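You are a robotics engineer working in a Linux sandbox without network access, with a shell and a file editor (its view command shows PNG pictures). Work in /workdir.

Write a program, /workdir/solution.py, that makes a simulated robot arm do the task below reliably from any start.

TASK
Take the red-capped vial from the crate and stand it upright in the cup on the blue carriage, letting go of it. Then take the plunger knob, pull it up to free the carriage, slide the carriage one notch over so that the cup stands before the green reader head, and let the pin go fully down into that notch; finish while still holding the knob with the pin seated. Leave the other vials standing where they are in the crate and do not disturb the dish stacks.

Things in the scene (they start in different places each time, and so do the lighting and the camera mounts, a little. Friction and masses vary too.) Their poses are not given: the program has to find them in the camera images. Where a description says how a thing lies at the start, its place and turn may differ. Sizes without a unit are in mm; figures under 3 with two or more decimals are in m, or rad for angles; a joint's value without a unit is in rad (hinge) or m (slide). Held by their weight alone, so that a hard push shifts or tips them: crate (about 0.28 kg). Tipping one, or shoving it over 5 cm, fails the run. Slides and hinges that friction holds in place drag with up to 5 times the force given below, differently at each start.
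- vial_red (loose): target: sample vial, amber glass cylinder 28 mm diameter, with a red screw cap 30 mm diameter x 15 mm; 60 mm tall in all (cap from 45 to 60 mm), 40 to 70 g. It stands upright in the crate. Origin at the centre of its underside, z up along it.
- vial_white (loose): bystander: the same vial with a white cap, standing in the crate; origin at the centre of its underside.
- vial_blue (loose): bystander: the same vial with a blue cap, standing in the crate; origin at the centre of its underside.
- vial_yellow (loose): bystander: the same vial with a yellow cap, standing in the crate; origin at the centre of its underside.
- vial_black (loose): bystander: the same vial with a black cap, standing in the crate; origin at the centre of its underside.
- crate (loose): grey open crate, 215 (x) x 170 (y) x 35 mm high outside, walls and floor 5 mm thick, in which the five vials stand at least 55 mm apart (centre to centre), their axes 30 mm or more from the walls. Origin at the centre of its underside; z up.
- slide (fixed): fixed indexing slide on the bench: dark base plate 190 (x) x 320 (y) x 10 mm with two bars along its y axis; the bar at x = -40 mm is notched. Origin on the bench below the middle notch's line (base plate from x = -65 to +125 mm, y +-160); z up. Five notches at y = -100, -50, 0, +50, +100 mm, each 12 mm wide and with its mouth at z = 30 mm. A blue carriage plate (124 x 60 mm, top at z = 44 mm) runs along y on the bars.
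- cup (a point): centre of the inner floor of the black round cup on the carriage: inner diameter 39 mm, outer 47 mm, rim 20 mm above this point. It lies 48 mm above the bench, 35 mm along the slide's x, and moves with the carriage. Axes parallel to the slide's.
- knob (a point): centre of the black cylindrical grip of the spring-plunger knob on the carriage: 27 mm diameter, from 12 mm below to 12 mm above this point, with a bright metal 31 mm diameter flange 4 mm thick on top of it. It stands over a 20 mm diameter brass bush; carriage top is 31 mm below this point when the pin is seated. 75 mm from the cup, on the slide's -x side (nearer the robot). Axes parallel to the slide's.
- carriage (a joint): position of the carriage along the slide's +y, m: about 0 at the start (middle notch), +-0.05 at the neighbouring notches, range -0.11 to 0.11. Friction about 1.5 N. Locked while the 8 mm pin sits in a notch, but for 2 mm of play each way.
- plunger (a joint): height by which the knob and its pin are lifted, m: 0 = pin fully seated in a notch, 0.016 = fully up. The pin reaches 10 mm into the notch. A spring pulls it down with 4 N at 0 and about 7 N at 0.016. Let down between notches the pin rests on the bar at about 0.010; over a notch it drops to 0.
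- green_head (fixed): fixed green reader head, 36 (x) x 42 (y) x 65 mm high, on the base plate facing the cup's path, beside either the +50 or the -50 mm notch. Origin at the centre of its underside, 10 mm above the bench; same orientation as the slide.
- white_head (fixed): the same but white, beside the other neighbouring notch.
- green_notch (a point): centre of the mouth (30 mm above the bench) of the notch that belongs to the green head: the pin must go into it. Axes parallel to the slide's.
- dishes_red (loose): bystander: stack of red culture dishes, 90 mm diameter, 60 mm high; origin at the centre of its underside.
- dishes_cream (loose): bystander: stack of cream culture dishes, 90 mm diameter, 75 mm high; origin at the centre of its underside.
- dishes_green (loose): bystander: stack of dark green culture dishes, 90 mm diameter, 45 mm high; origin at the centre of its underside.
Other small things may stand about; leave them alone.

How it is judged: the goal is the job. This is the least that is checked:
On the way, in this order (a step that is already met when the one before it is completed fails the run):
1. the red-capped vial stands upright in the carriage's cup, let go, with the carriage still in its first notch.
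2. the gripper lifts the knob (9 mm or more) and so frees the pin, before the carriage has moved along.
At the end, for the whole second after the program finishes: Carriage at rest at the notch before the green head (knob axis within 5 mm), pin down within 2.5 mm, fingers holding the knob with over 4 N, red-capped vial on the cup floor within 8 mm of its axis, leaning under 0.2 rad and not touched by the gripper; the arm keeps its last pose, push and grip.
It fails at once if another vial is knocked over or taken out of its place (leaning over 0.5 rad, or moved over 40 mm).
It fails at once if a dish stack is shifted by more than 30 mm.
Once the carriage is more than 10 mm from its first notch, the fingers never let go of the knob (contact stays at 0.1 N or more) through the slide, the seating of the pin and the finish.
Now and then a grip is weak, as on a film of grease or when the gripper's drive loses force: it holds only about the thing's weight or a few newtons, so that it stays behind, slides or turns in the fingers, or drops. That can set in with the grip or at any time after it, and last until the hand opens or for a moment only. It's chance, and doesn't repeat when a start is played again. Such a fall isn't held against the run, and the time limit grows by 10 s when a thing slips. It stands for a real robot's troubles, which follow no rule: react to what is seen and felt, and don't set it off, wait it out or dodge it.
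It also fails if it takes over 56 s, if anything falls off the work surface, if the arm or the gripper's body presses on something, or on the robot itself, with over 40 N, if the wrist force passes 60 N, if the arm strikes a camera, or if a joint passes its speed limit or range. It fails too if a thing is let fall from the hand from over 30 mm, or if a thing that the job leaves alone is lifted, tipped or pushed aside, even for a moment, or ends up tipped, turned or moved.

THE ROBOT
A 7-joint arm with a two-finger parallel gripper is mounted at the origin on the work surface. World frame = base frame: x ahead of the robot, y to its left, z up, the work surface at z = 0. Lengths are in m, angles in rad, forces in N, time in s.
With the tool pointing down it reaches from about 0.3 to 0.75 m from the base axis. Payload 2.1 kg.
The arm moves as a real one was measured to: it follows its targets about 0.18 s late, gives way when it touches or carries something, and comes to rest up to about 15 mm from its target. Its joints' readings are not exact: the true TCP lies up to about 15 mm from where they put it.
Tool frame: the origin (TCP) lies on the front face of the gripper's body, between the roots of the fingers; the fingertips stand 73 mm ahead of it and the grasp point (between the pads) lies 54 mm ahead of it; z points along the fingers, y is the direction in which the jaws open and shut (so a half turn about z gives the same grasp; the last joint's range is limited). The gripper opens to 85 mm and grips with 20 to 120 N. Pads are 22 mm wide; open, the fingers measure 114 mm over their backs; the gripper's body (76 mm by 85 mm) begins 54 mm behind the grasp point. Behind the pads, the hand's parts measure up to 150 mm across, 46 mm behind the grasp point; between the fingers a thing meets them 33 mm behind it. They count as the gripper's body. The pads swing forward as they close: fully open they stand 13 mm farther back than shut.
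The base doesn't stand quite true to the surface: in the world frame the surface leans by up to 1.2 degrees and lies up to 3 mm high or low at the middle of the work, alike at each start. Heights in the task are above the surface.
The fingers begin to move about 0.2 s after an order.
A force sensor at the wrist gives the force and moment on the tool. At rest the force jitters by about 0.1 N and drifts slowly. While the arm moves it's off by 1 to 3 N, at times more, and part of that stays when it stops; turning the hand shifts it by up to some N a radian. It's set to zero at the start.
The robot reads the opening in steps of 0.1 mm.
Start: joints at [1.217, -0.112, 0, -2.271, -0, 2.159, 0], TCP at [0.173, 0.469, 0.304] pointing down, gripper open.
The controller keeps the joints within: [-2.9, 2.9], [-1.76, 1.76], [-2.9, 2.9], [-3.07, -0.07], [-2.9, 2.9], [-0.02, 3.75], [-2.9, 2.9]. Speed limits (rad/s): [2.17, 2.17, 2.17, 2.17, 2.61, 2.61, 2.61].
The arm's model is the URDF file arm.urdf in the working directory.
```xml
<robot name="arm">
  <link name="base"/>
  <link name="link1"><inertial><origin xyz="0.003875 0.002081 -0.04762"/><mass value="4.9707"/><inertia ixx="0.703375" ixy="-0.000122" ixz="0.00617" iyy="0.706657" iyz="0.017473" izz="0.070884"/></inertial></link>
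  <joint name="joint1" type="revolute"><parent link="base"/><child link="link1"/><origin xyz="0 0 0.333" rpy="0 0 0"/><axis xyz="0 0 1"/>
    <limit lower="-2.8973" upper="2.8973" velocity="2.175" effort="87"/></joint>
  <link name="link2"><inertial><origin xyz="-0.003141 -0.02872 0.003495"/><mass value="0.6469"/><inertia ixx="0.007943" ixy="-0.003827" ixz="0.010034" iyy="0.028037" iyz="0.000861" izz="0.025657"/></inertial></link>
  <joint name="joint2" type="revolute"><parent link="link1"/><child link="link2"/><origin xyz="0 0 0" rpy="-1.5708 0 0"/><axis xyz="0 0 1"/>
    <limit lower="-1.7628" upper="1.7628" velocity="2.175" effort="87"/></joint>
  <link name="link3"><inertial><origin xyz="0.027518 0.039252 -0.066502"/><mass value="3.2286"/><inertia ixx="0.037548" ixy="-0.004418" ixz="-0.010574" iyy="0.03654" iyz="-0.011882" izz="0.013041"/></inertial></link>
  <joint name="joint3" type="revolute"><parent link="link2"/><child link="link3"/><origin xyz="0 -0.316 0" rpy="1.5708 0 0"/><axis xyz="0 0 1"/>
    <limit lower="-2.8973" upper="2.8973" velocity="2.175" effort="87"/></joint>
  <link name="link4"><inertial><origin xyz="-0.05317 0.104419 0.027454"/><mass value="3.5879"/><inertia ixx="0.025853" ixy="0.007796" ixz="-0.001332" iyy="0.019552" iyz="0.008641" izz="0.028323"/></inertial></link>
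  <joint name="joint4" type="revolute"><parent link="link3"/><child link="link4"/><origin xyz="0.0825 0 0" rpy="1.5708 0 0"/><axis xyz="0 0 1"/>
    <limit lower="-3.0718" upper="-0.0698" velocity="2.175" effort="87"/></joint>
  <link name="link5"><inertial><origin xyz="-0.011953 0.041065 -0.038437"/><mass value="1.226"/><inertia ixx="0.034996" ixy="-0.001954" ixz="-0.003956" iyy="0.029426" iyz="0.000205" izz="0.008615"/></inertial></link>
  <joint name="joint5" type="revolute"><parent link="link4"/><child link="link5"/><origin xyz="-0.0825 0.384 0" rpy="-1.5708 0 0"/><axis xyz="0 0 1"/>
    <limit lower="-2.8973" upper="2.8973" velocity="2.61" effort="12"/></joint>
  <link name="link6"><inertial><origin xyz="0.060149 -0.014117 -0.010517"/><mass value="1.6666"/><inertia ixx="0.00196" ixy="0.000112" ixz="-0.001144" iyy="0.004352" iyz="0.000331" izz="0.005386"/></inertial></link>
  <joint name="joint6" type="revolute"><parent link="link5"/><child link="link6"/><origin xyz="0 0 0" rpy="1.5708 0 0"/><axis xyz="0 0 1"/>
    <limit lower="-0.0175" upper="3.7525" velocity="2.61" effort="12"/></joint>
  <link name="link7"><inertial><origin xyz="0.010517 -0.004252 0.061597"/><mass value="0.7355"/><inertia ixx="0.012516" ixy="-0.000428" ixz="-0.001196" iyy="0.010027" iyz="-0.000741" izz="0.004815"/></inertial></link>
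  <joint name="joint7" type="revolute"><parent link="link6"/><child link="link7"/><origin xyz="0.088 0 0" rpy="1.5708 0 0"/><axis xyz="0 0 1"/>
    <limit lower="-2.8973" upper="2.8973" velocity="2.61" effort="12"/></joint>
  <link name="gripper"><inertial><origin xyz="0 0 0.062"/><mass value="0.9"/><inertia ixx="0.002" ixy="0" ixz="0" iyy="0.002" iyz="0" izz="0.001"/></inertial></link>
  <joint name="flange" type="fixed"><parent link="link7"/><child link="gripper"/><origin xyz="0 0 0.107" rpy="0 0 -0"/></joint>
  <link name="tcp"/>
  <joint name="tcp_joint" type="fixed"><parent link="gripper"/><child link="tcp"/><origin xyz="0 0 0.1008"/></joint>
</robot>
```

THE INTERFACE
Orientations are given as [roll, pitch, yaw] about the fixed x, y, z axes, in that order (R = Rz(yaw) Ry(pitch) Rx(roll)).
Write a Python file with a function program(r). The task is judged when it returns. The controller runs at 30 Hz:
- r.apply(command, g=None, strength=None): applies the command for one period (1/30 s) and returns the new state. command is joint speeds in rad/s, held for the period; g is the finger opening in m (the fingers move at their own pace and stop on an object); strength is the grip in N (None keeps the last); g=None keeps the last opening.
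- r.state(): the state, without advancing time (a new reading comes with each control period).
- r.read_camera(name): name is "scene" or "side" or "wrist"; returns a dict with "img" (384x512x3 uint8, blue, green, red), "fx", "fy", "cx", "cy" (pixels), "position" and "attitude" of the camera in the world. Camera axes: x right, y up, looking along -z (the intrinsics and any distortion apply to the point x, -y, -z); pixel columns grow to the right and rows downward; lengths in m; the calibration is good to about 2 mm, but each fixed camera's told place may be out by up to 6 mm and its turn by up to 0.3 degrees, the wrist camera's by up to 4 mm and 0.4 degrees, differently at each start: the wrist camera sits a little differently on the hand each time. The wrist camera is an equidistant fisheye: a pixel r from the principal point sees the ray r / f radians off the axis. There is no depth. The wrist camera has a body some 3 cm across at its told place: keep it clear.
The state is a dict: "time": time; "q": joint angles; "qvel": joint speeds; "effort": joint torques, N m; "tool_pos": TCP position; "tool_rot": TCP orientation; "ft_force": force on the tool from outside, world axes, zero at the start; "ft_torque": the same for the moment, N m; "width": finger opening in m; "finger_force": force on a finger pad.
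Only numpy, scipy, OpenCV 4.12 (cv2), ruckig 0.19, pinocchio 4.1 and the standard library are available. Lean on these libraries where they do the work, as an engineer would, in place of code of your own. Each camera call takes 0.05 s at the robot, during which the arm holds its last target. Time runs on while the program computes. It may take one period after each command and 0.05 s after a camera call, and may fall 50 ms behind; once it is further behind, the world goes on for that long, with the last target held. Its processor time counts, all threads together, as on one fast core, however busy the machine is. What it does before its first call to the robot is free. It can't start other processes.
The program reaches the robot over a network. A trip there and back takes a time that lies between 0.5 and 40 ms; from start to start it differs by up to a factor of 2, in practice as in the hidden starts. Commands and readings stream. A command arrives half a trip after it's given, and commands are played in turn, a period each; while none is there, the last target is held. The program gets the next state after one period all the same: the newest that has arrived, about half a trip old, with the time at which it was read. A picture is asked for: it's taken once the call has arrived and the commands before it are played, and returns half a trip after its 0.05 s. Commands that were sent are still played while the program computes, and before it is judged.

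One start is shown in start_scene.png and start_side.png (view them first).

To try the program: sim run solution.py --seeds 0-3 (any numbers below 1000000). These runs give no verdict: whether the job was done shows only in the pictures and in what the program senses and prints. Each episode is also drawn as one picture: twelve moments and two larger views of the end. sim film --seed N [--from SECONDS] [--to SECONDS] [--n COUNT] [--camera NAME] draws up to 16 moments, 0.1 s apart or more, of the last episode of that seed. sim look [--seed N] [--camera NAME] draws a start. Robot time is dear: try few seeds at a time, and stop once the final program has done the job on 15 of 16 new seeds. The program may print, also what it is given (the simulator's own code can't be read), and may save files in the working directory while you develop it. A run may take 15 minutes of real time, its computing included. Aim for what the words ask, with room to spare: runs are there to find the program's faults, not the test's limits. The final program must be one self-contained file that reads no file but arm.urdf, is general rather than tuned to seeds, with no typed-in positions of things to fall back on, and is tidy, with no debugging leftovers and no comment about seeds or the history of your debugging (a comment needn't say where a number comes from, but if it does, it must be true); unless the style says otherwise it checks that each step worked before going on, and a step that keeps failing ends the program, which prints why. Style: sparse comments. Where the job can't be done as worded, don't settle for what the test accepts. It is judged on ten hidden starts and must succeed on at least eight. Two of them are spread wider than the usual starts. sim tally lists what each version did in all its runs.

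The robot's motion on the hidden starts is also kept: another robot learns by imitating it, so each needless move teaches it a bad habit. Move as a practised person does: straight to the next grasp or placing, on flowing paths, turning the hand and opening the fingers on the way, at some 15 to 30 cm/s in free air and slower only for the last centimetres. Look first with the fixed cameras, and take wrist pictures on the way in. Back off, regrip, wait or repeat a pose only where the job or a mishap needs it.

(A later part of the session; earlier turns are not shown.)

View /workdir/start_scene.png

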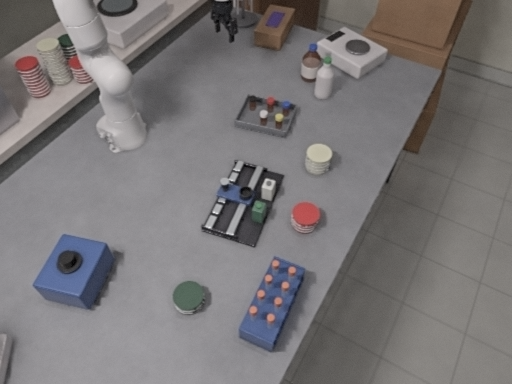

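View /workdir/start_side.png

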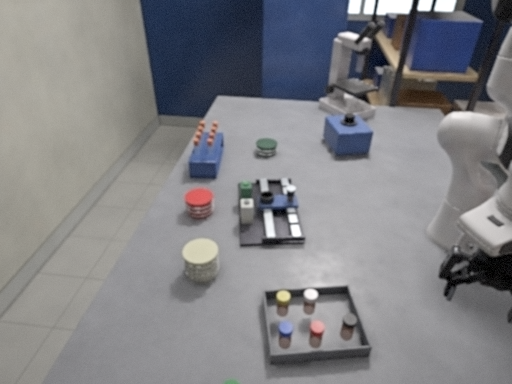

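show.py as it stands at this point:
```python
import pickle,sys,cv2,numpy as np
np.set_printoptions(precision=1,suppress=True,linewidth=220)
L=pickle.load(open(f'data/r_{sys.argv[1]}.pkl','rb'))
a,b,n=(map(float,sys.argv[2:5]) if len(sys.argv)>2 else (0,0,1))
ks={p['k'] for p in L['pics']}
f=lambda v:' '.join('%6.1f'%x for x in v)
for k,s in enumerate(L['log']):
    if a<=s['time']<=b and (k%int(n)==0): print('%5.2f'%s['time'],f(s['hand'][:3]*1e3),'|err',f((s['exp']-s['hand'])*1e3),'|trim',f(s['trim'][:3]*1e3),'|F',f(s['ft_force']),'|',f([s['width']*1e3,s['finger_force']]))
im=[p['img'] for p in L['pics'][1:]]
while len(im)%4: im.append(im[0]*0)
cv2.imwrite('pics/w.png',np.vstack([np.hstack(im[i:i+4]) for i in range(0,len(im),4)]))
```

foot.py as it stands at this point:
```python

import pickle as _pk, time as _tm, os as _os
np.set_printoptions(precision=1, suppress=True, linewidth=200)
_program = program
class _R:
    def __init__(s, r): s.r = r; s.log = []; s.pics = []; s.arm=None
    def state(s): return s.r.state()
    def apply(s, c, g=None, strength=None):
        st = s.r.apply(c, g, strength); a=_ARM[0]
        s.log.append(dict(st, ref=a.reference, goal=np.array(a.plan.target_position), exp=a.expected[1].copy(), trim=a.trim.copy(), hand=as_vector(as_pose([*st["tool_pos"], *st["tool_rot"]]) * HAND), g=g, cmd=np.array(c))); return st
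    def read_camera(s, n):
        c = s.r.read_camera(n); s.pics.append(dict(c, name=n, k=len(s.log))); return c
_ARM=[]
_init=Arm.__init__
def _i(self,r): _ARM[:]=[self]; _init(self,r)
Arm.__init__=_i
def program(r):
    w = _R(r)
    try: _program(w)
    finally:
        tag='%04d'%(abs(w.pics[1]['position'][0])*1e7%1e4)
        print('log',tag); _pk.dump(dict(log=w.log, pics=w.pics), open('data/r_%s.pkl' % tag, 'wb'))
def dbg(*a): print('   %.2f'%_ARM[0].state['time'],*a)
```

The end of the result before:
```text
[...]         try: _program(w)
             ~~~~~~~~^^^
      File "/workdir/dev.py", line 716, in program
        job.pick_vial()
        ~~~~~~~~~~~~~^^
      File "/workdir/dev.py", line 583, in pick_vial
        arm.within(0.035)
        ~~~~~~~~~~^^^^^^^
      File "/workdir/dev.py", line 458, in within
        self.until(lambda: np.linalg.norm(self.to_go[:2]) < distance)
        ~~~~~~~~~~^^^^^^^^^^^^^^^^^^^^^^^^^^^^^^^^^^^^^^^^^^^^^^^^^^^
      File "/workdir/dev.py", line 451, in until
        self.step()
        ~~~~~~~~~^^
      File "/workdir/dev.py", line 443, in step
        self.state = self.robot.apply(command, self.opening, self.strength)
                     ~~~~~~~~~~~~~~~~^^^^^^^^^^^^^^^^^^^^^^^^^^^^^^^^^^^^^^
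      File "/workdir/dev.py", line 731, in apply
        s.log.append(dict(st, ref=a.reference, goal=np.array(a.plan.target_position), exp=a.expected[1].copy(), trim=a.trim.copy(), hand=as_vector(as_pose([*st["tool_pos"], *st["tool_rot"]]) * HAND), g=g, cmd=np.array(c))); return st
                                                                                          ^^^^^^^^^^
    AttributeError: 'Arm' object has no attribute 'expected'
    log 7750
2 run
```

```bash
cd /workdir; sed -i 's/exp=a.expected\[1\].copy()/exp=as_vector(a.kinematics(a.path[1])[0])/' foot.py; cat vis.py mot.py job.py foot.py > dev.py; sim run dev.py --seeds 1-2; python3 show.py 2079 0 20 3
```

```text
seed 1: ran (13.67 s, 0.07 s of it while the program computed)
  peaks (forces smoothed over 0.04 s; joint_speed as a share of its limit): {'wrist_N': 16.18, 'joint_speed': 0.24}
  printed:
       2.02 vial [ 554.6  312.6   43.9   -4.4 -102.7    0.2] 0.8
       2.59 vial [552.9 313.1  52.9 -20.9 -17.2  -0.8] 0.93
       3.99 grip 0.028560000000000002 [ 0.2  0.9 -1.2]
       3.99 held [  0.4   1.  -38.1   2.7   0.2   1.8]
       6.26 vial [548.7 -44.4 163.5 -10.8   3.4 264. ] 0.92
       6.26 held [ -0.1  -1.3 -42.4  -6.    9.6   1.7]
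       6.26 slide [ 519.  -138.7    5.6  -29.9    6.   287.4] [1.2] 0.86
       6.66 vial [ 548.6 -117.6  158.7  -23.1   19.6  277.1] 0.86
       6.66 held [ -0.3  -1.3 -42.5  -8.2  15.9   1.7]
       6.66 slide [ 516.7 -138.9    4.4  -22.     4.   289.3] [1.] 0.95
       8.03 touch True [-0.5 -0.9 -5.3]
       8.39 slide [ 516.6 -137.5    4.8  -27.6   -1.2  289.8] [0.7] 0.98
       8.39 vial [ 550.6 -124.1  100.5  -35.     5.7  289.5] 0.95
       8.39 in cup [ 1.2 -0.6 -2.2 -7.4  6.9 -0. ]
       9.86 grip 0.02835 [-0.1 -2.4 -0.1] [ 2.2  2.5 -1.1]
       9.86 slide [ 516.  -134.6    5.1  -27.2   -1.3  292.2] [-0.6] 0.91
       9.86 plunger -1.999999999999995 0.0 [ 2.2  2.5 -1.1]
       10.39 slide [ 516.2 -135.     5.2  -26.2   -1.7  291.4] [-0.6] 0.91
       10.39 plunger 13.000000000000018 14.030293000205916 [ 1.5  0.6 -7.2]
       10.39 True
       11.43 slide [ 514.8 -136.2    4.8  -25.5   -2.2  292.1] [-48.8] 0.91
       11.43 plunger 15.00000000000002 15.653153240597593 [-0.7  5.9 -7.9]
       11.99 True
       12.29 slide [ 514.6 -135.6    4.6  -25.3   -2.5  292.9] [-49.8] 0.91
       12.29 plunger -0.999999999999994 -0.6167171458344977 [-8.5  2.6 13.2]
    log 2079
seed 2: stopped at 4.90 s: the program stopped with an error, or used up its computing time (4.9 s, 0.06 s of it while the program computed)
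  peaks (forces smoothed over 0.04 s; joint_speed as a share of its limit): {'wrist_N': 3.39, 'joint_speed': 0.32}
  printed:
    Traceback (most recent call last):
      File "/workdir/dev.py", line 740, in program
        try: _program(w)
             ~~~~~~~~^^^
      File "/workdir/dev.py", line 717, in program
        job.place_vial()
        ~~~~~~~~~~~~~~^^
      File "/workdir/dev.py", line 620, in place_vial
        arm.within(0.06)
        ~~~~~~~~~~^^^^^^
      File "/workdir/dev.py", line 458, in within
        self.until(lambda: np.linalg.norm(self.to_go[:2]) < distance)
        ~~~~~~~~~~^^^^^^^^^^^^^^^^^^^^^^^^^^^^^^^^^^^^^^^^^^^^^^^^^^^
      File "/workdir/dev.py", line 451, in until
        self.step()
        ~~~~~~~~~^^
      File "/workdir/dev.py", line 445, in step
        self.watch()
        ~~~~~~~~~~^^
      File "/workdir/dev.py", line 600, in check_held
        raise Dropped
    program.Dropped
       2.39 vial [645.9 222.1  54.8 -26.4 -22.6   0.3] 0.94
       2.92 vial [644.5 220.7  51.4 -21.4 -10.7   0. ] 0.96
       4.33 grip 0.028665 [ 0.4  0.9 -0.9]
       4.33 held [ -0.5   1.1 -37.9   2.4   2.    2. ]
    log 7750
seed 1 drawn, picture: /workdir/pics/film_15_1.png
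seed 2 drawn, picture: /workdir/pics/film_15_2.png
2 run
 0.29  173.4  469.4  232.6 |err   -0.0    0.0    0.0    0.0   -0.0    0.0 |trim   -0.0    0.0    0.0 |F   -0.0   -0.1   -0.1 |   85.4    0.0
 0.39  173.4  469.4  232.6 |err    0.0   -0.0   -0.0   -0.0    0.0   -0.1 |trim   -0.0    0.0   -0.0 |F   -0.0   -0.1   -0.1 |   85.4    0.0
 0.49  174.3  468.2  231.1 |err    0.3    0.1   -0.0   -0.1   -0.9    0.8 |trim    0.0   -0.0   -0.0 |F   -1.2    0.9    1.1 |   84.0    0.0
 0.59  180.5  463.3  225.3 |err   -0.7    0.0    0.9   -0.9    0.4    7.1 |trim    0.0    0.0    0.0 |F   -1.3    0.9   -0.1 |   70.9    0.0
 0.69  192.4  454.8  219.5 |err   -1.6    0.6    1.3   -2.5   -1.3    4.3 |trim   -0.0    0.0    0.0 |F   -0.9    0.5   -1.3 |   56.6    0.0
 0.79  208.1  446.3  215.2 |err   -0.4    0.7    0.1   -4.2   -3.5    3.2 |trim   -0.0    0.0    0.1 |F   -1.6   -0.2    0.0 |   54.0    0.0
 0.89  228.8  438.8  210.2 |err    0.7   -0.3   -0.4   -4.1   -1.6    0.1 |trim   -0.0    0.0    0.1 |F   -1.3   -0.3    0.5 |   54.0    0.0
 0.99  251.2  429.2  203.1 |err    1.8    0.9    1.2   -2.4   -5.6   -1.5 |trim   -0.0    0.0    0.1 |F   -1.1   -1.0   -0.3 |   54.0    0.0
 1.09  274.9  421.4  197.8 |err    1.9    0.2    0.9   -1.8   -4.9   -1.4 |trim   -0.0    0.0    0.1 |F   -2.4    0.2    0.2 |   54.0    0.0
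 1.19  299.3  413.1  193.3 |err    1.2   -0.0   -0.0    0.1   -3.6   -2.8 |trim    0.0    0.0    0.1 |F   -2.0   -0.3   -0.3 |   54.0    0.0
 1.29  323.1  403.1  187.3 |err    1.1    1.6    0.4    1.6   -6.5   -1.1 |trim    0.0    0.0    0.1 |F   -1.9   -1.0    1.0 |   54.0    0.0
 1.39  346.9  395.4  181.7 |err    1.1    0.8    0.5   -1.0   -4.3   -1.9 |trim    0.0    0.1    0.1 |F   -1.1   -0.2   -0.3 |   54.0    0.0
 1.49  370.2  386.8  176.5 |err    1.5    1.0    0.3    1.0   -6.3   -2.2 |trim    0.1    0.1    0.1 |F   -2.4   -0.1    0.4 |   54.0    0.0
 1.59  393.6  378.4  171.0 |err    1.8    0.9    0.3    0.4   -6.4   -0.8 |trim    0.1    0.1    0.1 |F   -3.4    0.6   -0.6 |   54.0    0.0
 1.69  417.4  370.3  165.5 |err    1.7    0.6    0.2   -0.8   -5.1   -2.8 |trim    0.1    0.1    0.1 |F   -3.1   -0.9   -0.2 |   54.0    0.0
 1.79  441.4  361.7  160.0 |err    1.5    0.7    0.3    0.7   -4.3   -1.2 |trim    0.1    0.1    0.1 |F   -4.0    0.0    0.6 |   54.0    0.0
 1.89  465.2  354.2  154.5 |err    1.4   -0.3    0.3   -0.9   -1.8   -0.9 |trim    0.1    0.1    0.1 |F   -3.5   -0.5    1.0 |   54.0    0.0
 1.99  488.5  345.5  149.1 |err    1.6   -0.0    0.2    0.2   -3.2   -1.7 |trim    0.2    0.1    0.1 |F   -3.3   -0.4   -0.2 |   54.0    0.0
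 2.16  521.4  331.9  140.5 |err    1.6   -0.6   -0.4    0.5    0.1   -5.4 |trim    0.2    0.1    0.1 |F   -1.5   -0.9   -0.6 |   54.0    0.0
 2.26  531.6  325.2  133.8 |err    3.6   -1.1   -0.8    2.0   -2.3   -7.9 |trim    0.2    0.1    0.1 |F   -2.5   -0.3    1.2 |   54.0    0.0
 2.36  540.0  320.9  122.4 |err    2.1   -0.7   -0.2    3.5    1.5   -4.3 |trim    0.4    0.0    0.1 |F   -3.6   -0.8    0.9 |   54.0    0.0
 2.46  544.5  318.6  109.1 |err    1.2   -0.1    1.1    0.9    0.4   -4.8 |trim    0.4    0.0    0.1 |F   -4.0   -0.6   -0.3 |   54.0    0.0
 2.56  547.4  315.9   97.6 |err    1.4    0.9    0.7    1.2   -3.8   -2.9 |trim    0.5    0.0    0.1 |F   -4.2   -0.3   -0.9 |   54.0    0.0
 2.73  553.5  314.1   83.0 |err    0.4   -0.0   -1.0   -1.3    0.0   -1.7 |trim    0.5    0.0    0.1 |F   -4.0   -1.4   -0.6 |   54.0    0.0
 2.83  554.5  313.2   78.5 |err    1.3    0.2   -0.9    0.1   -4.0   -1.9 |trim    0.6    0.0    0.0 |F   -4.4   -0.6    0.0 |   54.0    0.0
 2.92  555.4  312.4   75.0 |err    0.1    0.9   -1.2    1.5   -1.5    2.0 |trim    0.8    0.1   -0.1 |F   -5.0   -0.7    0.6 |   54.0    0.0
 3.02  554.5  311.4   70.6 |err    0.3    1.7   -0.6    1.4   -4.8    2.7 |trim    0.8    0.2   -0.2 |F   -4.1   -1.2   -0.6 |   54.0    0.0
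 3.12  555.0  311.3   69.6 |err   -0.9    1.8   -0.7    3.2    0.4    2.4 |trim    0.8    0.5   -0.3 |F   -3.7   -0.7    0.3 |   54.0    0.0
 3.23  554.5  311.8   69.2 |err   -0.5    1.2   -0.7    3.6    4.0    3.5 |trim    0.6    0.7   -0.5 |F   -3.0   -0.3    0.8 |   54.0    0.0
 3.33  552.4  312.0   64.4 |err    1.5    1.0    0.5    3.0   -0.9    1.7 |trim    0.6    0.9   -0.5 |F   -4.7   -0.1    0.6 |   54.0    0.0
 3.42  552.5  311.3   56.4 |err    1.1    1.6    1.2    3.5   -1.6    2.8 |trim    0.8    1.0   -0.4 |F   -3.4   -0.2    0.2 |   54.0    0.0
 3.52  553.1  310.9   49.0 |err    0.5    2.0    0.6    3.1   -0.7    2.6 |trim    0.8    1.1   -0.3 |F   -4.5   -0.6   -0.1 |   54.0    0.0
 3.62  552.1  311.2   43.3 |err    1.3    1.6   -0.5    2.2   -2.9    2.5 |trim    0.9    1.3   -0.3 |F   -4.1   -0.6   -1.0 |   54.0    0.0
 3.73  552.8  311.6   41.5 |err    0.5    1.3   -1.4    2.6    0.1    2.1 |trim    1.0    1.5   -0.5 |F   -3.6   -0.3   -0.3 |   52.6    0.0
 3.83  552.7  311.5   41.3 |err    0.5    1.3   -1.4    2.8   -0.1    2.0 |trim    1.1    1.7   -0.7 |F   -3.9   -0.5   -0.0 |   38.3    0.0
 3.92  552.9  311.9   41.3 |err    0.2    0.9   -1.4    2.5    0.4    1.7 |trim    1.2    1.8   -0.8 |F   -3.2   -0.2    0.2 |   28.6   39.4
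 4.03  553.0  311.9   41.0 |err    0.2    0.9   -1.1    2.7    0.2    1.8 |trim    1.2    2.0   -1.0 |F   -4.5   -0.7    1.7 |   28.6   39.6
 4.12  553.1  311.9   41.0 |err    0.1    0.9   -1.1    2.7    0.3    1.8 |trim    1.2    2.1   -1.2 |F   -4.4   -0.8    1.8 |   28.6   39.7
 4.22  553.3  312.1   41.6 |err   -0.1    0.7   -0.1    2.2    1.1    1.8 |trim    1.2    2.2   -1.3 |F   -4.1   -0.7   -1.6 |   28.6   39.5
 4.33  554.1  313.7   47.4 |err   -0.9   -0.9    0.8   -2.3    5.0    1.8 |trim    1.2    2.3   -1.3 |F   -3.7   -0.6   -2.0 |   28.6   39.5
 4.42  553.4  314.1   61.5 |err   -0.2   -1.3    0.4   -4.1    2.7   -2.0 |trim    1.2    2.2   -1.3 |F   -4.1   -1.2   -0.7 |   28.6   39.5
 4.53  553.5  314.1   80.8 |err   -0.3   -1.3   -0.3   -3.2    2.5   -0.9 |trim    1.2    2.2   -1.3 |F   -2.7   -0.4   -0.1 |   28.6   39.5
 4.62  553.7  315.5  100.0 |err   -0.6   -2.7    0.5   -5.5    3.3   -2.5 |trim    1.2    2.1   -1.3 |F   -2.8   -0.4   -0.3 |   28.6   39.5
 4.72  553.3  314.3  118.2 |err   -0.3   -2.0    2.2   -2.9    0.6   -3.1 |trim    1.1    2.1   -1.3 |F   -3.8   -0.2   -0.0 |   28.6   39.5
 4.83  554.0  310.7  135.7 |err   -1.4   -1.9    2.4   -5.2    3.9    1.3 |trim    1.1    2.0   -1.2 |F   -3.8    0.8   -0.1 |   28.6   39.5
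 4.92  554.4  301.4  148.4 |err   -2.1   -1.6    1.7   -5.7    4.9    0.9 |trim    1.1    2.0   -1.1 |F   -4.1    0.8    0.6 |   28.6   39.5
 5.03  553.2  285.6  153.2 |err   -1.3   -0.8    2.1   -5.5    1.8    0.4 |trim    1.0    1.9   -1.1 |F   -4.5    0.2    0.4 |   29.8    3.9
 5.12  553.2  264.2  154.2 |err   -1.7   -0.4    1.9   -6.9    2.6    3.4 |trim    1.0    1.9   -1.0 |F   -3.8   -0.2   -0.3 |   28.4   41.8
 5.22  553.9  238.6  155.4 |err   -2.7   -0.1    0.7   -5.0    5.2    0.3 |trim    1.0    1.9   -1.0 |F   -3.5    0.5   -0.0 |   28.4   41.8
 5.33  552.3  212.3  155.8 |err   -1.4   -0.8    0.3   -5.3    1.4    2.4 |trim    0.9    1.9   -1.0 |F   -5.2   -0.8    0.2 |   28.4   41.8
 5.42  552.5  186.3  155.6 |err   -2.0   -1.7    0.6   -4.3    4.4   -0.4 |trim    0.9    1.9   -1.0 |F   -4.1   -0.4   -1.4 |   28.4   41.8
 5.53  552.0  158.8  155.1 |err   -1.8   -1.2    1.1   -3.2    2.1    1.2 |trim    0.9    1.9   -1.0 |F   -3.4   -0.6    0.2 |   28.4   41.8
 5.62  551.4  131.6  155.1 |err   -1.5   -1.1    1.0   -3.8    0.6    0.5 |trim    0.9    1.9   -1.0 |F   -4.5    0.1   -0.4 |   28.4   41.8
 5.72  551.7  105.0  155.5 |err   -2.2   -1.4    0.6   -2.9    3.6   -0.1 |trim    0.8    1.9   -1.0 |F   -4.0    0.0   -0.7 |   28.4   41.8
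 5.83  550.1   78.1  155.1 |err   -1.0   -1.6    1.1   -3.8   -0.6    0.5 |trim    0.8    1.8   -1.0 |F   -4.5   -0.2   -0.6 |   28.4   41.8
 5.92  550.2   51.0  155.1 |err   -1.4   -1.5    1.0   -3.2    0.1   -0.8 |trim    0.8    1.8   -0.9 |F   -4.6    0.1   -1.4 |   28.4   41.8
 6.03  550.2   23.8  155.3 |err   -1.8   -1.2    0.9   -1.2    0.9   -0.5 |trim    0.8    1.8   -0.9 |F   -3.7   -0.5   -0.3 |   28.4   41.8
 6.12  549.5   -3.8  155.1 |err   -1.4   -0.6    1.1    1.6   -0.7   -2.5 |trim    0.8    1.8   -0.9 |F   -3.8    0.4   -0.9 |   28.4   41.8
 6.22  548.9  -30.7  155.8 |err   -1.1   -0.7    0.4   -0.3    1.9    0.5 |trim    0.8    1.8   -0.9 |F   -4.0    0.4    0.2 |   28.4   41.8
 6.39  546.4  -71.9  155.2 |err    0.8   -2.6    0.9   -1.5   -2.4   -2.6 |trim    0.7    1.8   -0.9 |F   -4.3   -2.0   -0.4 |   28.4   41.8
 6.49  547.4  -88.9  154.1 |err    0.4   -6.6    1.5   -1.2   -3.9   -3.6 |trim    0.8    1.7   -0.9 |F   -3.9   -0.5   -1.3 |   28.4   41.8
 6.59  548.9 -105.6  153.5 |err   -0.2   -5.0    2.0   -2.3   -2.6   -1.7 |trim    0.8    1.5   -0.8 |F   -3.7   -1.3   -0.2 |   28.4   41.8
 6.76  548.4 -120.2  146.2 |err    1.2   -2.5    2.0   -1.8   -6.3   -0.8 |trim    0.8    1.3   -0.8 |F   -4.0   -1.7    0.2 |   28.4   41.8
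 6.86  550.3 -119.2  139.3 |err   -0.6   -4.7    0.9   -1.4   -4.7   -1.7 |trim    0.8    1.1   -0.6 |F   -3.2    1.1   -0.1 |   28.4   41.8
 6.96  549.7 -121.8  131.0 |err   -0.1   -2.2    1.3   -0.8   -3.0    0.3 |trim    0.8    0.8   -0.6 |F   -4.6    0.4   -0.2 |   28.4   41.8
 7.06  547.9 -125.8  123.5 |err    1.5    1.3    1.4   -1.9   -3.2    2.5 |trim    0.8    0.7   -0.4 |F   -4.4   -1.6   -1.6 |   28.4   41.8
 7.16  548.6 -125.4  121.1 |err    0.7    0.6   -0.2   -0.7   -2.5    1.3 |trim    1.0    0.9   -0.3 |F   -4.2   -0.5   -1.1 |   28.4   41.8
 7.26  549.4 -123.1  120.5 |err   -0.1   -1.7   -1.1   -1.0   -1.8   -1.8 |trim    1.0    0.8   -0.4 |F   -3.9   -0.2    0.2 |   28.4   41.8
 7.36  548.9 -123.7  116.4 |err    0.3   -1.2    0.1   -2.5   -2.2    1.7 |trim    1.0    0.6   -0.5 |F   -4.7   -0.8    0.9 |   28.4   41.8
 7.46  548.6 -125.0  108.4 |err    0.6    0.1    1.8   -0.6   -2.7   -0.6 |trim    1.1    0.5   -0.5 |F   -3.8   -1.2   -0.0 |   28.4   41.8
 7.56  548.9 -124.5  101.9 |err    0.3   -0.5    1.5   -0.5   -3.2    1.4 |trim    1.1    0.5   -0.3 |F   -4.1   -0.8   -1.1 |   28.4   41.8
 7.66  549.6 -124.3   99.5 |err   -0.4   -0.7   -0.3   -0.4   -1.2    1.2 |trim    1.1    0.4   -0.2 |F   -4.1   -0.8   -0.8 |   28.4   41.8
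 7.76  549.7 -125.2   99.5 |err   -0.5    0.2   -0.9    0.3   -0.5    1.9 |trim    1.0    0.4   -0.3 |F   -3.8   -1.2    0.1 |   28.4   41.8
 7.86  548.7 -124.6   98.1 |err    0.5   -0.4   -0.2   -0.8   -2.4    0.7 |trim    1.0    0.4   -0.4 |F   -4.1   -0.7    0.2 |   28.4   41.8
 7.96  549.0 -123.9   94.1 |err    0.1   -1.2    0.7   -1.5   -1.1    0.1 |trim    1.1    0.3   -0.4 |F   -3.4   -0.2   -0.2 |   28.4   41.8
 8.06  550.2 -124.1   92.1 |err   -0.6   -0.1   -0.2    0.5    2.1   -0.4 |trim    1.1    0.2   -0.3 |F   -4.9    0.5    4.4 |   28.4   42.2
 8.16  550.3 -124.0   92.1 |err   -0.8   -0.2   -0.2   -0.0    2.9   -1.2 |trim    1.0    0.2   -0.4 |F   -4.4   -0.4    4.0 |   28.4   42.3
 8.26  550.4 -124.0   92.1 |err   -0.8   -0.2   -0.2   -0.0    3.0   -1.2 |trim    0.9    0.2   -0.4 |F   -3.9   -0.8   -0.0 |   29.8    4.4
 8.36  550.3 -124.0   92.1 |err   -0.8   -0.2   -0.1   -0.0    2.9   -1.3 |trim    0.7    0.1   -0.4 |F   -3.9   -0.9   -0.1 |   44.1    0.0
 8.53  550.3 -124.0   92.1 |err   -0.8   -0.2   -0.2   -0.1    3.0   -1.2 |trim    0.7    0.1   -0.4 |F   -3.9   -0.5    0.1 |   60.0    0.0
 8.62  548.9 -124.4   90.8 |err   -0.5   -1.0   -0.5   -2.0    2.7    0.1 |trim    0.6    0.1   -0.5 |F   -2.8    0.0    0.9 |   60.0    0.0
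 8.72  543.4 -127.7   85.8 |err   -0.1   -0.7    0.4    0.4    2.9    0.3 |trim    0.5   -0.0   -0.5 |F   -2.8   -0.4   -0.2 |   60.0    0.0
 8.82  532.8 -132.1   80.4 |err   -0.4    0.7    1.3    2.2    5.5    1.7 |trim    0.5   -0.0   -0.5 |F   -2.9   -1.4   -0.2 |   60.0    0.0
 8.93  517.9 -135.6   76.4 |err   -0.1    0.9    0.8    0.3    2.9    3.3 |trim    0.5   -0.0   -0.4 |F   -4.7   -0.5   -0.5 |   60.0    0.0
 9.03  503.9 -138.7   72.7 |err   -1.5    0.9   -0.0    2.5    5.1    4.3 |trim    0.5    0.0   -0.4 |F   -4.0   -1.1    0.1 |   60.0    0.0
 9.12  490.5 -140.8   67.5 |err   -1.3   -0.1    0.7    0.1    2.8    0.7 |trim    0.4    0.0   -0.4 |F   -5.0   -0.1    0.3 |   60.0    0.0
 9.22  482.1 -143.9   63.9 |err   -1.2   -0.2    1.1   -0.2   -0.7    0.7 |trim    0.4    0.0   -0.3 |F   -4.3   -0.4   -0.5 |   60.0    0.0
 9.32  480.3 -146.1   64.0 |err   -2.4   -0.3    0.7    1.3    0.5    1.0 |trim    0.2    0.0   -0.2 |F   -4.2   -1.0    0.3 |   60.0    0.0
 9.43  479.4 -146.0   63.7 |err   -1.8   -0.8    0.9    0.1   -0.1    0.0 |trim   -0.2   -0.1   -0.1 |F   -3.8   -0.1    0.0 |   60.0    0.0
 9.53  478.1 -146.4   63.3 |err   -0.6   -0.4    1.3   -0.9   -1.2    1.7 |trim   -0.4   -0.2    0.1 |F   -4.1   -0.8   -0.3 |   58.6    0.0
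 9.62  478.2 -146.5   63.8 |err   -0.7   -0.3    0.9   -1.0   -0.2    2.1 |trim   -0.5   -0.2    0.2 |F   -3.6   -0.5    0.3 |   44.3    0.0
 9.72  478.0 -144.2   64.5 |err   -0.4   -2.6    0.1   -4.3    0.1   -0.7 |trim   -0.6   -0.3    0.3 |F   -7.8   -0.1    5.7 |   29.5   25.5
 9.82  477.7 -144.4   64.9 |err   -0.1   -2.4   -0.2   -3.5    0.4   -2.0 |trim   -0.6   -0.7    0.3 |F   -2.0    1.8   -3.6 |   28.4   59.5
 9.99  477.7 -144.3   64.8 |err   -0.0   -0.1    0.0    0.0    0.0   -0.2 |trim   -0.6   -0.8    0.3 |F   -2.8    0.8   -1.0 |   28.4   59.6
10.09  478.0 -144.3   65.6 |err   -0.3   -0.1    0.7    0.3    1.1   -0.8 |trim   -0.6   -0.8    0.4 |F   -3.8    0.6   -5.3 |   28.4   59.5
10.19  477.8 -144.3   69.5 |err   -0.2   -0.1    1.4    0.4    0.1   -1.4 |trim   -0.7   -0.8    0.5 |F   -2.8    0.7   -5.4 |   28.4   59.4
10.29  477.8 -144.2   74.6 |err   -0.1   -0.1    1.3    1.0   -0.3   -1.7 |trim   -0.7   -0.8    0.6 |F   -2.3   -0.4   -6.4 |   28.4   59.4
10.39  477.7 -144.2   78.9 |err   -0.1   -0.2    1.8   -0.0    0.6   -1.8 |trim   -0.7   -0.9    0.8 |F   -2.8    0.0   -7.1 |   28.4   59.5
10.56  477.7 -144.2   80.8 |err    0.1   -0.3    1.9    1.6   -0.4   -3.1 |trim   -0.7   -0.9    1.0 |F   -2.4   -0.4   -7.8 |   28.4   59.5
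10.66  477.7 -144.5   81.1 |err    1.5   -2.1    1.0   -3.2   -1.7   -0.6 |trim   -0.6   -1.0    1.2 |F   -3.2    4.0  -10.4 |   28.4   59.7
10.76  478.0 -145.5   80.9 |err    2.8   -6.7    0.8  -13.5   -2.9   -1.6 |trim   -0.5   -1.3    1.3 |F   -6.7    7.4   -8.2 |   28.4   59.8
10.86  479.8 -152.4   80.7 |err    2.8   -6.5    0.5  -10.0   -2.7   -0.8 |trim   -0.2   -1.9    1.4 |F   -5.5    8.5   -7.7 |   28.4   59.9
10.96  482.7 -163.0   81.5 |err    1.6   -2.6   -0.3   -6.0    1.9    2.4 |trim    0.0   -2.4    1.4 |F   -3.5    7.1   -9.7 |   28.4   59.8
11.06  485.0 -171.6   81.6 |err    0.9   -0.7   -0.5   -4.8    2.4    1.5 |trim    0.1   -2.5    1.3 |F   -4.9    6.2   -8.3 |   28.4   59.9
11.16  486.4 -177.5   81.7 |err    1.1   -1.5   -0.6   -4.9   -1.9    1.8 |trim    0.2   -2.6    1.3 |F   -5.3    6.7   -8.2 |   28.4   60.0
11.26  488.1 -183.9   81.7 |err    1.1   -1.6   -0.5   -4.7    1.2    1.5 |trim    0.3   -2.7    1.2 |F   -4.4    7.0   -7.6 |   28.4   60.0
11.36  489.9 -190.1   81.9 |err    1.0   -0.1   -0.7   -1.5    1.6    1.7 |trim    0.4   -2.9    1.2 |F   -4.8    5.4   -7.5 |   28.4   60.0
11.53  490.2 -191.6   81.5 |err    1.8    0.1   -0.4   -1.4   -1.6    2.6 |trim    0.5   -2.9    1.1 |F   -5.4    5.2   -7.6 |   28.4   60.0
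11.62  489.8 -190.9   80.4 |err    2.1   -0.5    0.1   -2.2   -3.6    1.4 |trim    0.8   -2.9    1.1 |F   -2.8   -2.0   -6.3 |   28.4   60.0
11.72  489.8 -191.1   74.5 |err    2.1   -0.3    2.6    0.2   -5.7   -0.9 |trim    1.0   -2.9    1.2 |F   -2.6   -1.2   -6.0 |   28.4   60.1
11.82  489.9 -191.2   69.1 |err    2.0   -0.2    4.1    1.0   -6.9    0.1 |trim    1.3   -2.9    1.6 |F   -2.6   -0.3   -5.5 |   28.4   60.2
11.93  489.9 -191.2   66.9 |err    2.0   -0.3    2.3    0.2   -7.1   -1.0 |trim    1.5   -3.0    2.0 |F   -3.6   -0.6   -4.3 |   28.4   60.2
12.03  490.4 -191.2   65.5 |err    1.5   -0.3   -0.4   -2.8   -2.5    0.1 |trim    1.8   -3.0    2.2 |F  -10.6    1.4    8.6 |   28.4   60.8
12.12  490.5 -191.2   65.4 |err    1.5   -0.3   -4.2   -5.6    0.2   -0.6 |trim    1.9   -3.0    2.0 |F  -11.7    2.4   12.4 |   28.4   61.1
12.22  490.5 -191.1   65.5 |err    1.4   -0.4   -5.9   -6.9    1.7    1.6 |trim    2.1   -3.1    1.3 |F  -12.6    2.1   12.4 |   28.4   61.0
```

```bash
cd /workdir; python3 show.py 7750 4.1 20 1; sim film --seed 2 --from 4.3 --to 4.9 --n 8 --camera wrist
```

View /workdir/pics/film_15_1.png

View /workdir/pics/film_15_2.png

```text
 4.12  644.2  219.2   39.8 |err    0.5    1.2   -1.4    2.2    2.4    2.3 |trim    2.6    1.9   -0.5 |F   -2.5   -0.5    0.4 |   43.3    0.0
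 4.16  644.0  219.4   39.6 |err    0.6    1.0   -1.3    2.4    2.1    2.1 |trim    2.6    2.0   -0.5 |F   -2.9   -0.1    0.6 |   38.3    0.0
 4.19  643.9  219.6   39.4 |err    0.8    0.9   -1.0    2.7    1.9    1.8 |trim    2.6    2.0   -0.6 |F   -2.7   -0.1    0.4 |   33.3    0.0
 4.22  643.8  219.6   39.1 |err    0.9    0.9   -0.7    3.0    1.8    1.7 |trim    2.7    2.1   -0.6 |F   -5.0   -1.1   13.9 |   28.8   40.6
 4.26  644.2  219.8   39.5 |err    0.5    0.7   -1.1    2.2    2.1    1.7 |trim    2.7    2.1   -0.7 |F   -1.5   -0.4    0.2 |   28.7   39.4
 4.29  644.3  219.7   39.5 |err    0.4    0.8   -1.1    2.1    2.2    1.8 |trim    2.7    2.1   -0.7 |F   -2.6   -0.2   -0.6 |   28.7   39.4
 4.33  644.2  219.5   39.3 |err    0.4    0.9   -0.9    2.4    2.1    2.0 |trim    2.8    2.2   -0.8 |F   -2.6   -0.4    1.5 |   28.7   39.7
 4.36  644.2  219.5   39.2 |err    0.4    1.0   -0.9    2.4    2.0    2.2 |trim    2.8    2.2   -0.8 |F   -2.6   -0.2    1.3 |   28.7   39.6
 4.39  644.2  219.5   39.3 |err    0.4    1.0   -0.9    2.3    2.0    2.2 |trim    2.8    2.3   -0.9 |F   -2.8   -0.3    2.0 |   28.7   39.6
 4.42  644.3  219.5   39.3 |err    0.4    1.0   -0.9    2.3    2.0    2.2 |trim    2.8    2.3   -0.9 |F   -3.2   -0.5    2.3 |   28.7   39.6
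 4.46  644.3  219.5   39.3 |err    0.4    1.0   -0.9    2.3    2.0    2.2 |trim    2.8    2.4   -1.0 |F   -3.1   -0.5    1.9 |   28.7   39.6
 4.49  644.3  219.5   39.3 |err    0.4    0.9   -0.7    2.2    2.0    2.1 |trim    2.9    2.4   -1.0 |F   -2.4   -0.1   -0.2 |   29.4   15.4
 4.53  644.3  219.5   39.4 |err    0.3    0.9   -0.3    2.1    2.0    2.2 |trim    2.9    2.5   -1.0 |F   -2.4   -0.2   -0.9 |   29.7    5.0
 4.56  644.5  219.7   39.8 |err    0.2    0.8    0.2    1.5    2.1    2.2 |trim    2.9    2.5   -1.1 |F   -2.7   -0.5   -1.2 |   29.8    3.0
 4.59  644.9  220.0   40.9 |err   -0.2    0.5    0.6   -0.3    2.3    2.2 |trim    2.9    2.5   -1.0 |F   -2.9   -0.5   -1.7 |   29.8    2.7
 4.62  645.4  220.6   43.0 |err   -0.8   -0.1    0.7   -3.0    2.2    2.3 |trim    2.9    2.6   -1.0 |F   -2.7   -0.9   -1.6 |   29.8    2.6
 4.66  645.9  221.2   46.0 |err   -1.2   -0.8    0.7   -5.7    1.5    2.2 |trim    2.9    2.5   -1.0 |F   -2.5   -0.2   -1.3 |   29.8    2.5
 4.69  646.0  221.7   50.0 |err   -1.4   -1.3    0.5   -7.1    0.5    1.4 |trim    2.9    2.5   -1.0 |F   -2.3   -0.4   -0.9 |   29.8    2.4
 4.72  645.9  221.9   54.9 |err   -1.2   -1.4    0.1   -6.8   -0.4   -0.3 |trim    2.8    2.5   -1.0 |F   -2.1   -0.3   -1.0 |   29.8    2.1
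 4.76  645.5  221.7   60.6 |err   -0.9   -1.3   -0.2   -5.6   -0.9   -1.9 |trim    2.8    2.5   -1.0 |F   -2.1   -0.1   -0.9 |   29.8    1.3
 4.79  645.3  221.6   66.8 |err   -0.7   -1.1   -0.6   -4.5   -0.9   -2.5 |trim    2.8    2.5   -1.0 |F   -2.2    0.2   -0.9 |   29.7    0.6
 4.83  645.4  221.6   73.3 |err   -0.7   -1.1   -0.9   -4.4   -0.6   -1.9 |trim    2.8    2.5   -1.0 |F   -2.6    0.1   -0.7 |   26.0    0.0
 4.86  645.6  221.9   80.0 |err   -1.0   -1.4   -1.0   -5.4   -0.5   -1.0 |trim    2.8    2.5   -1.0 |F   -2.0   -0.6   -0.7 |   20.7    0.0
 4.89  645.9  222.4   86.6 |err   -1.3   -1.9   -0.9   -6.8   -0.8   -0.6 |trim    2.8    2.5   -1.0 |F   -2.5   -1.2    0.3 |   15.3    0.0
picture: /workdir/pics/part_0_2.png
```

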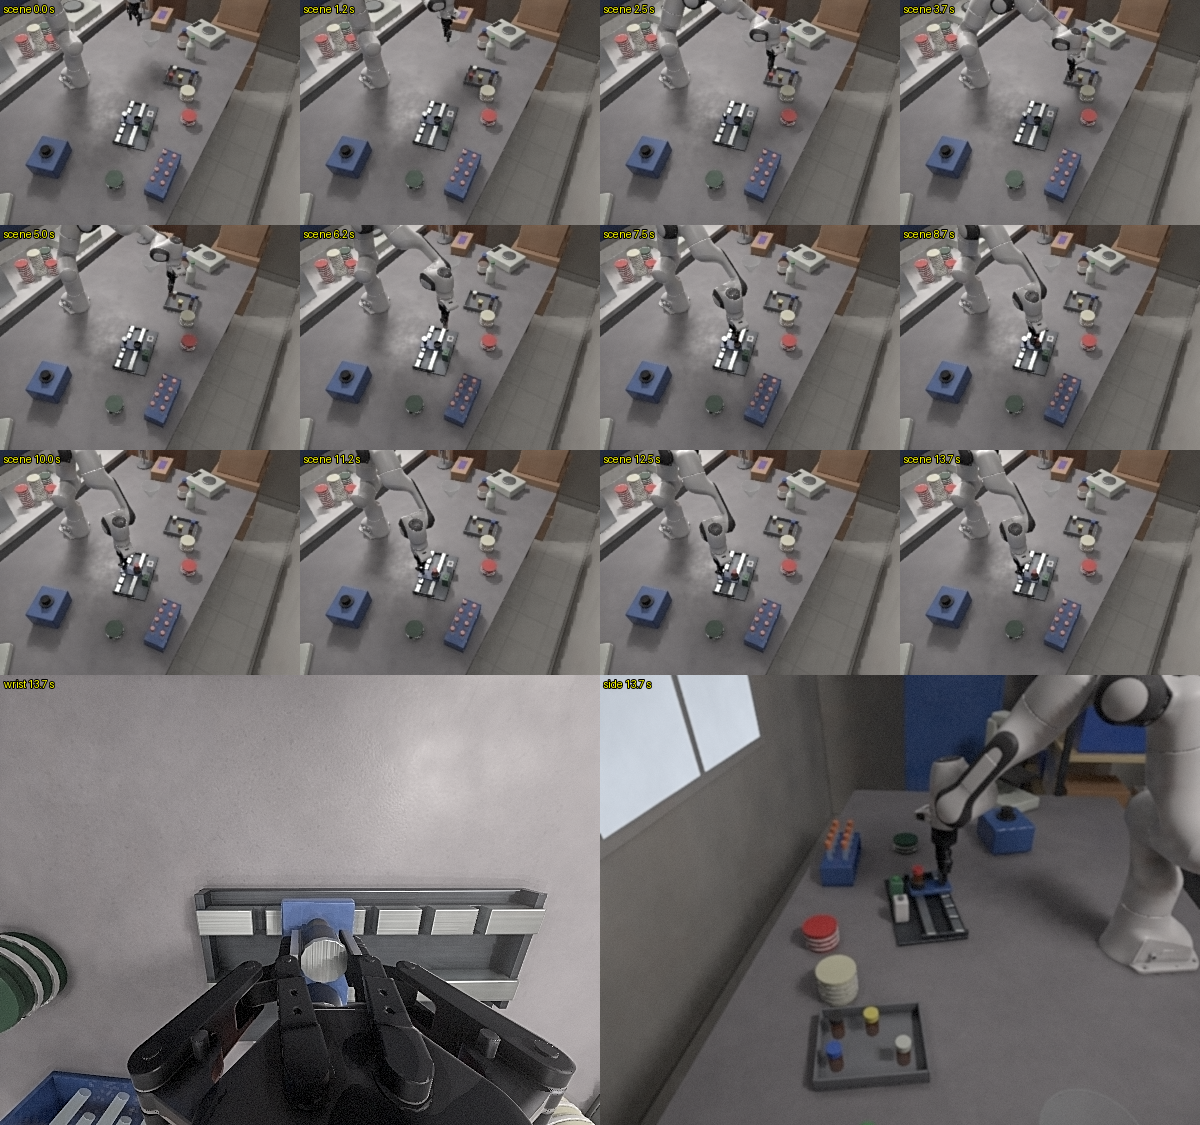

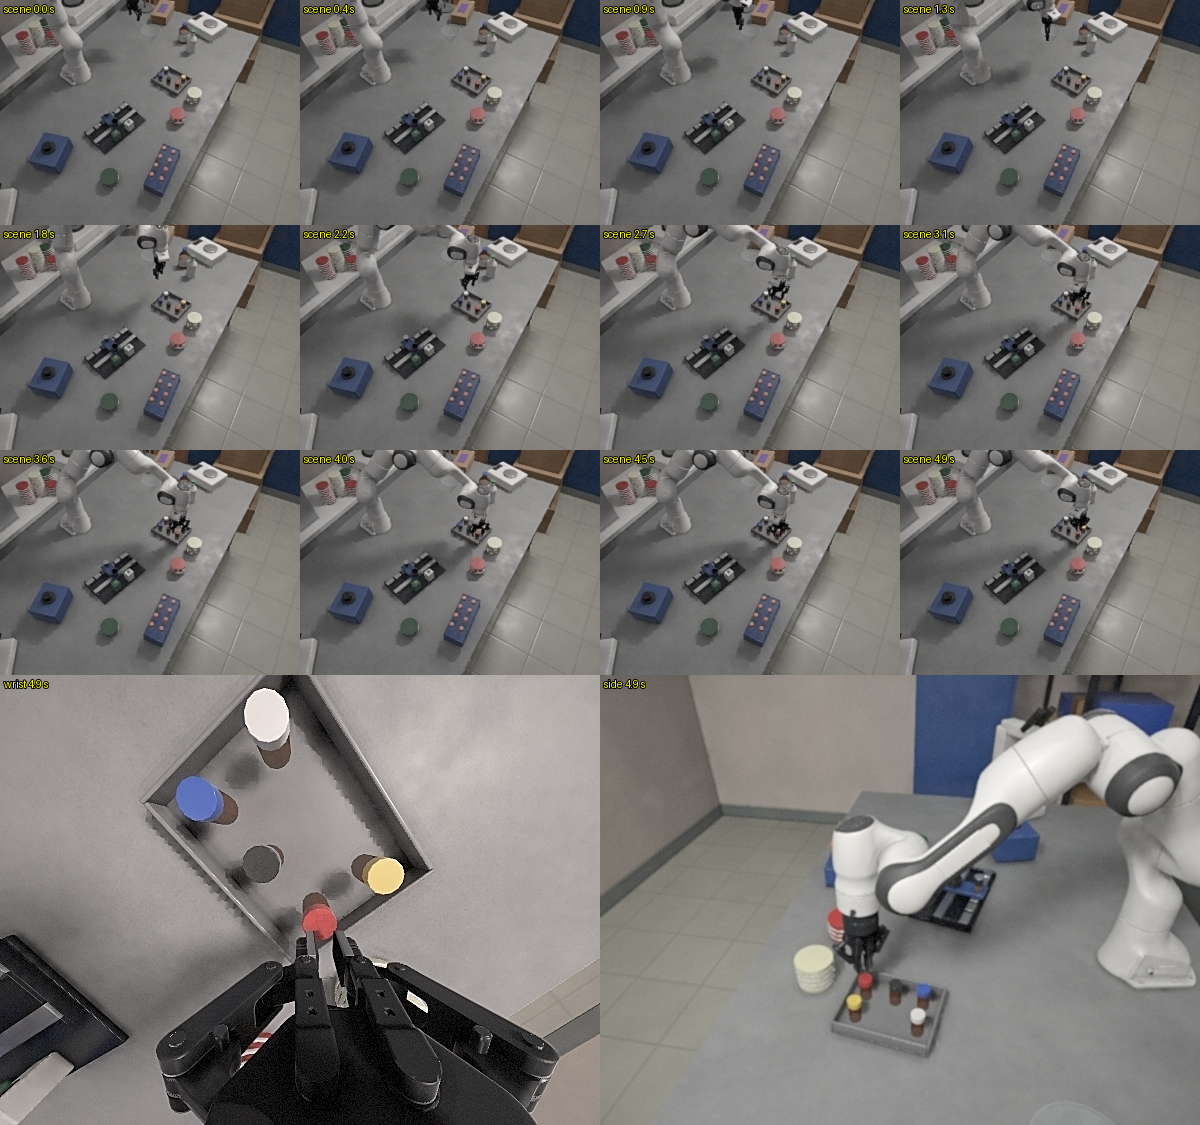

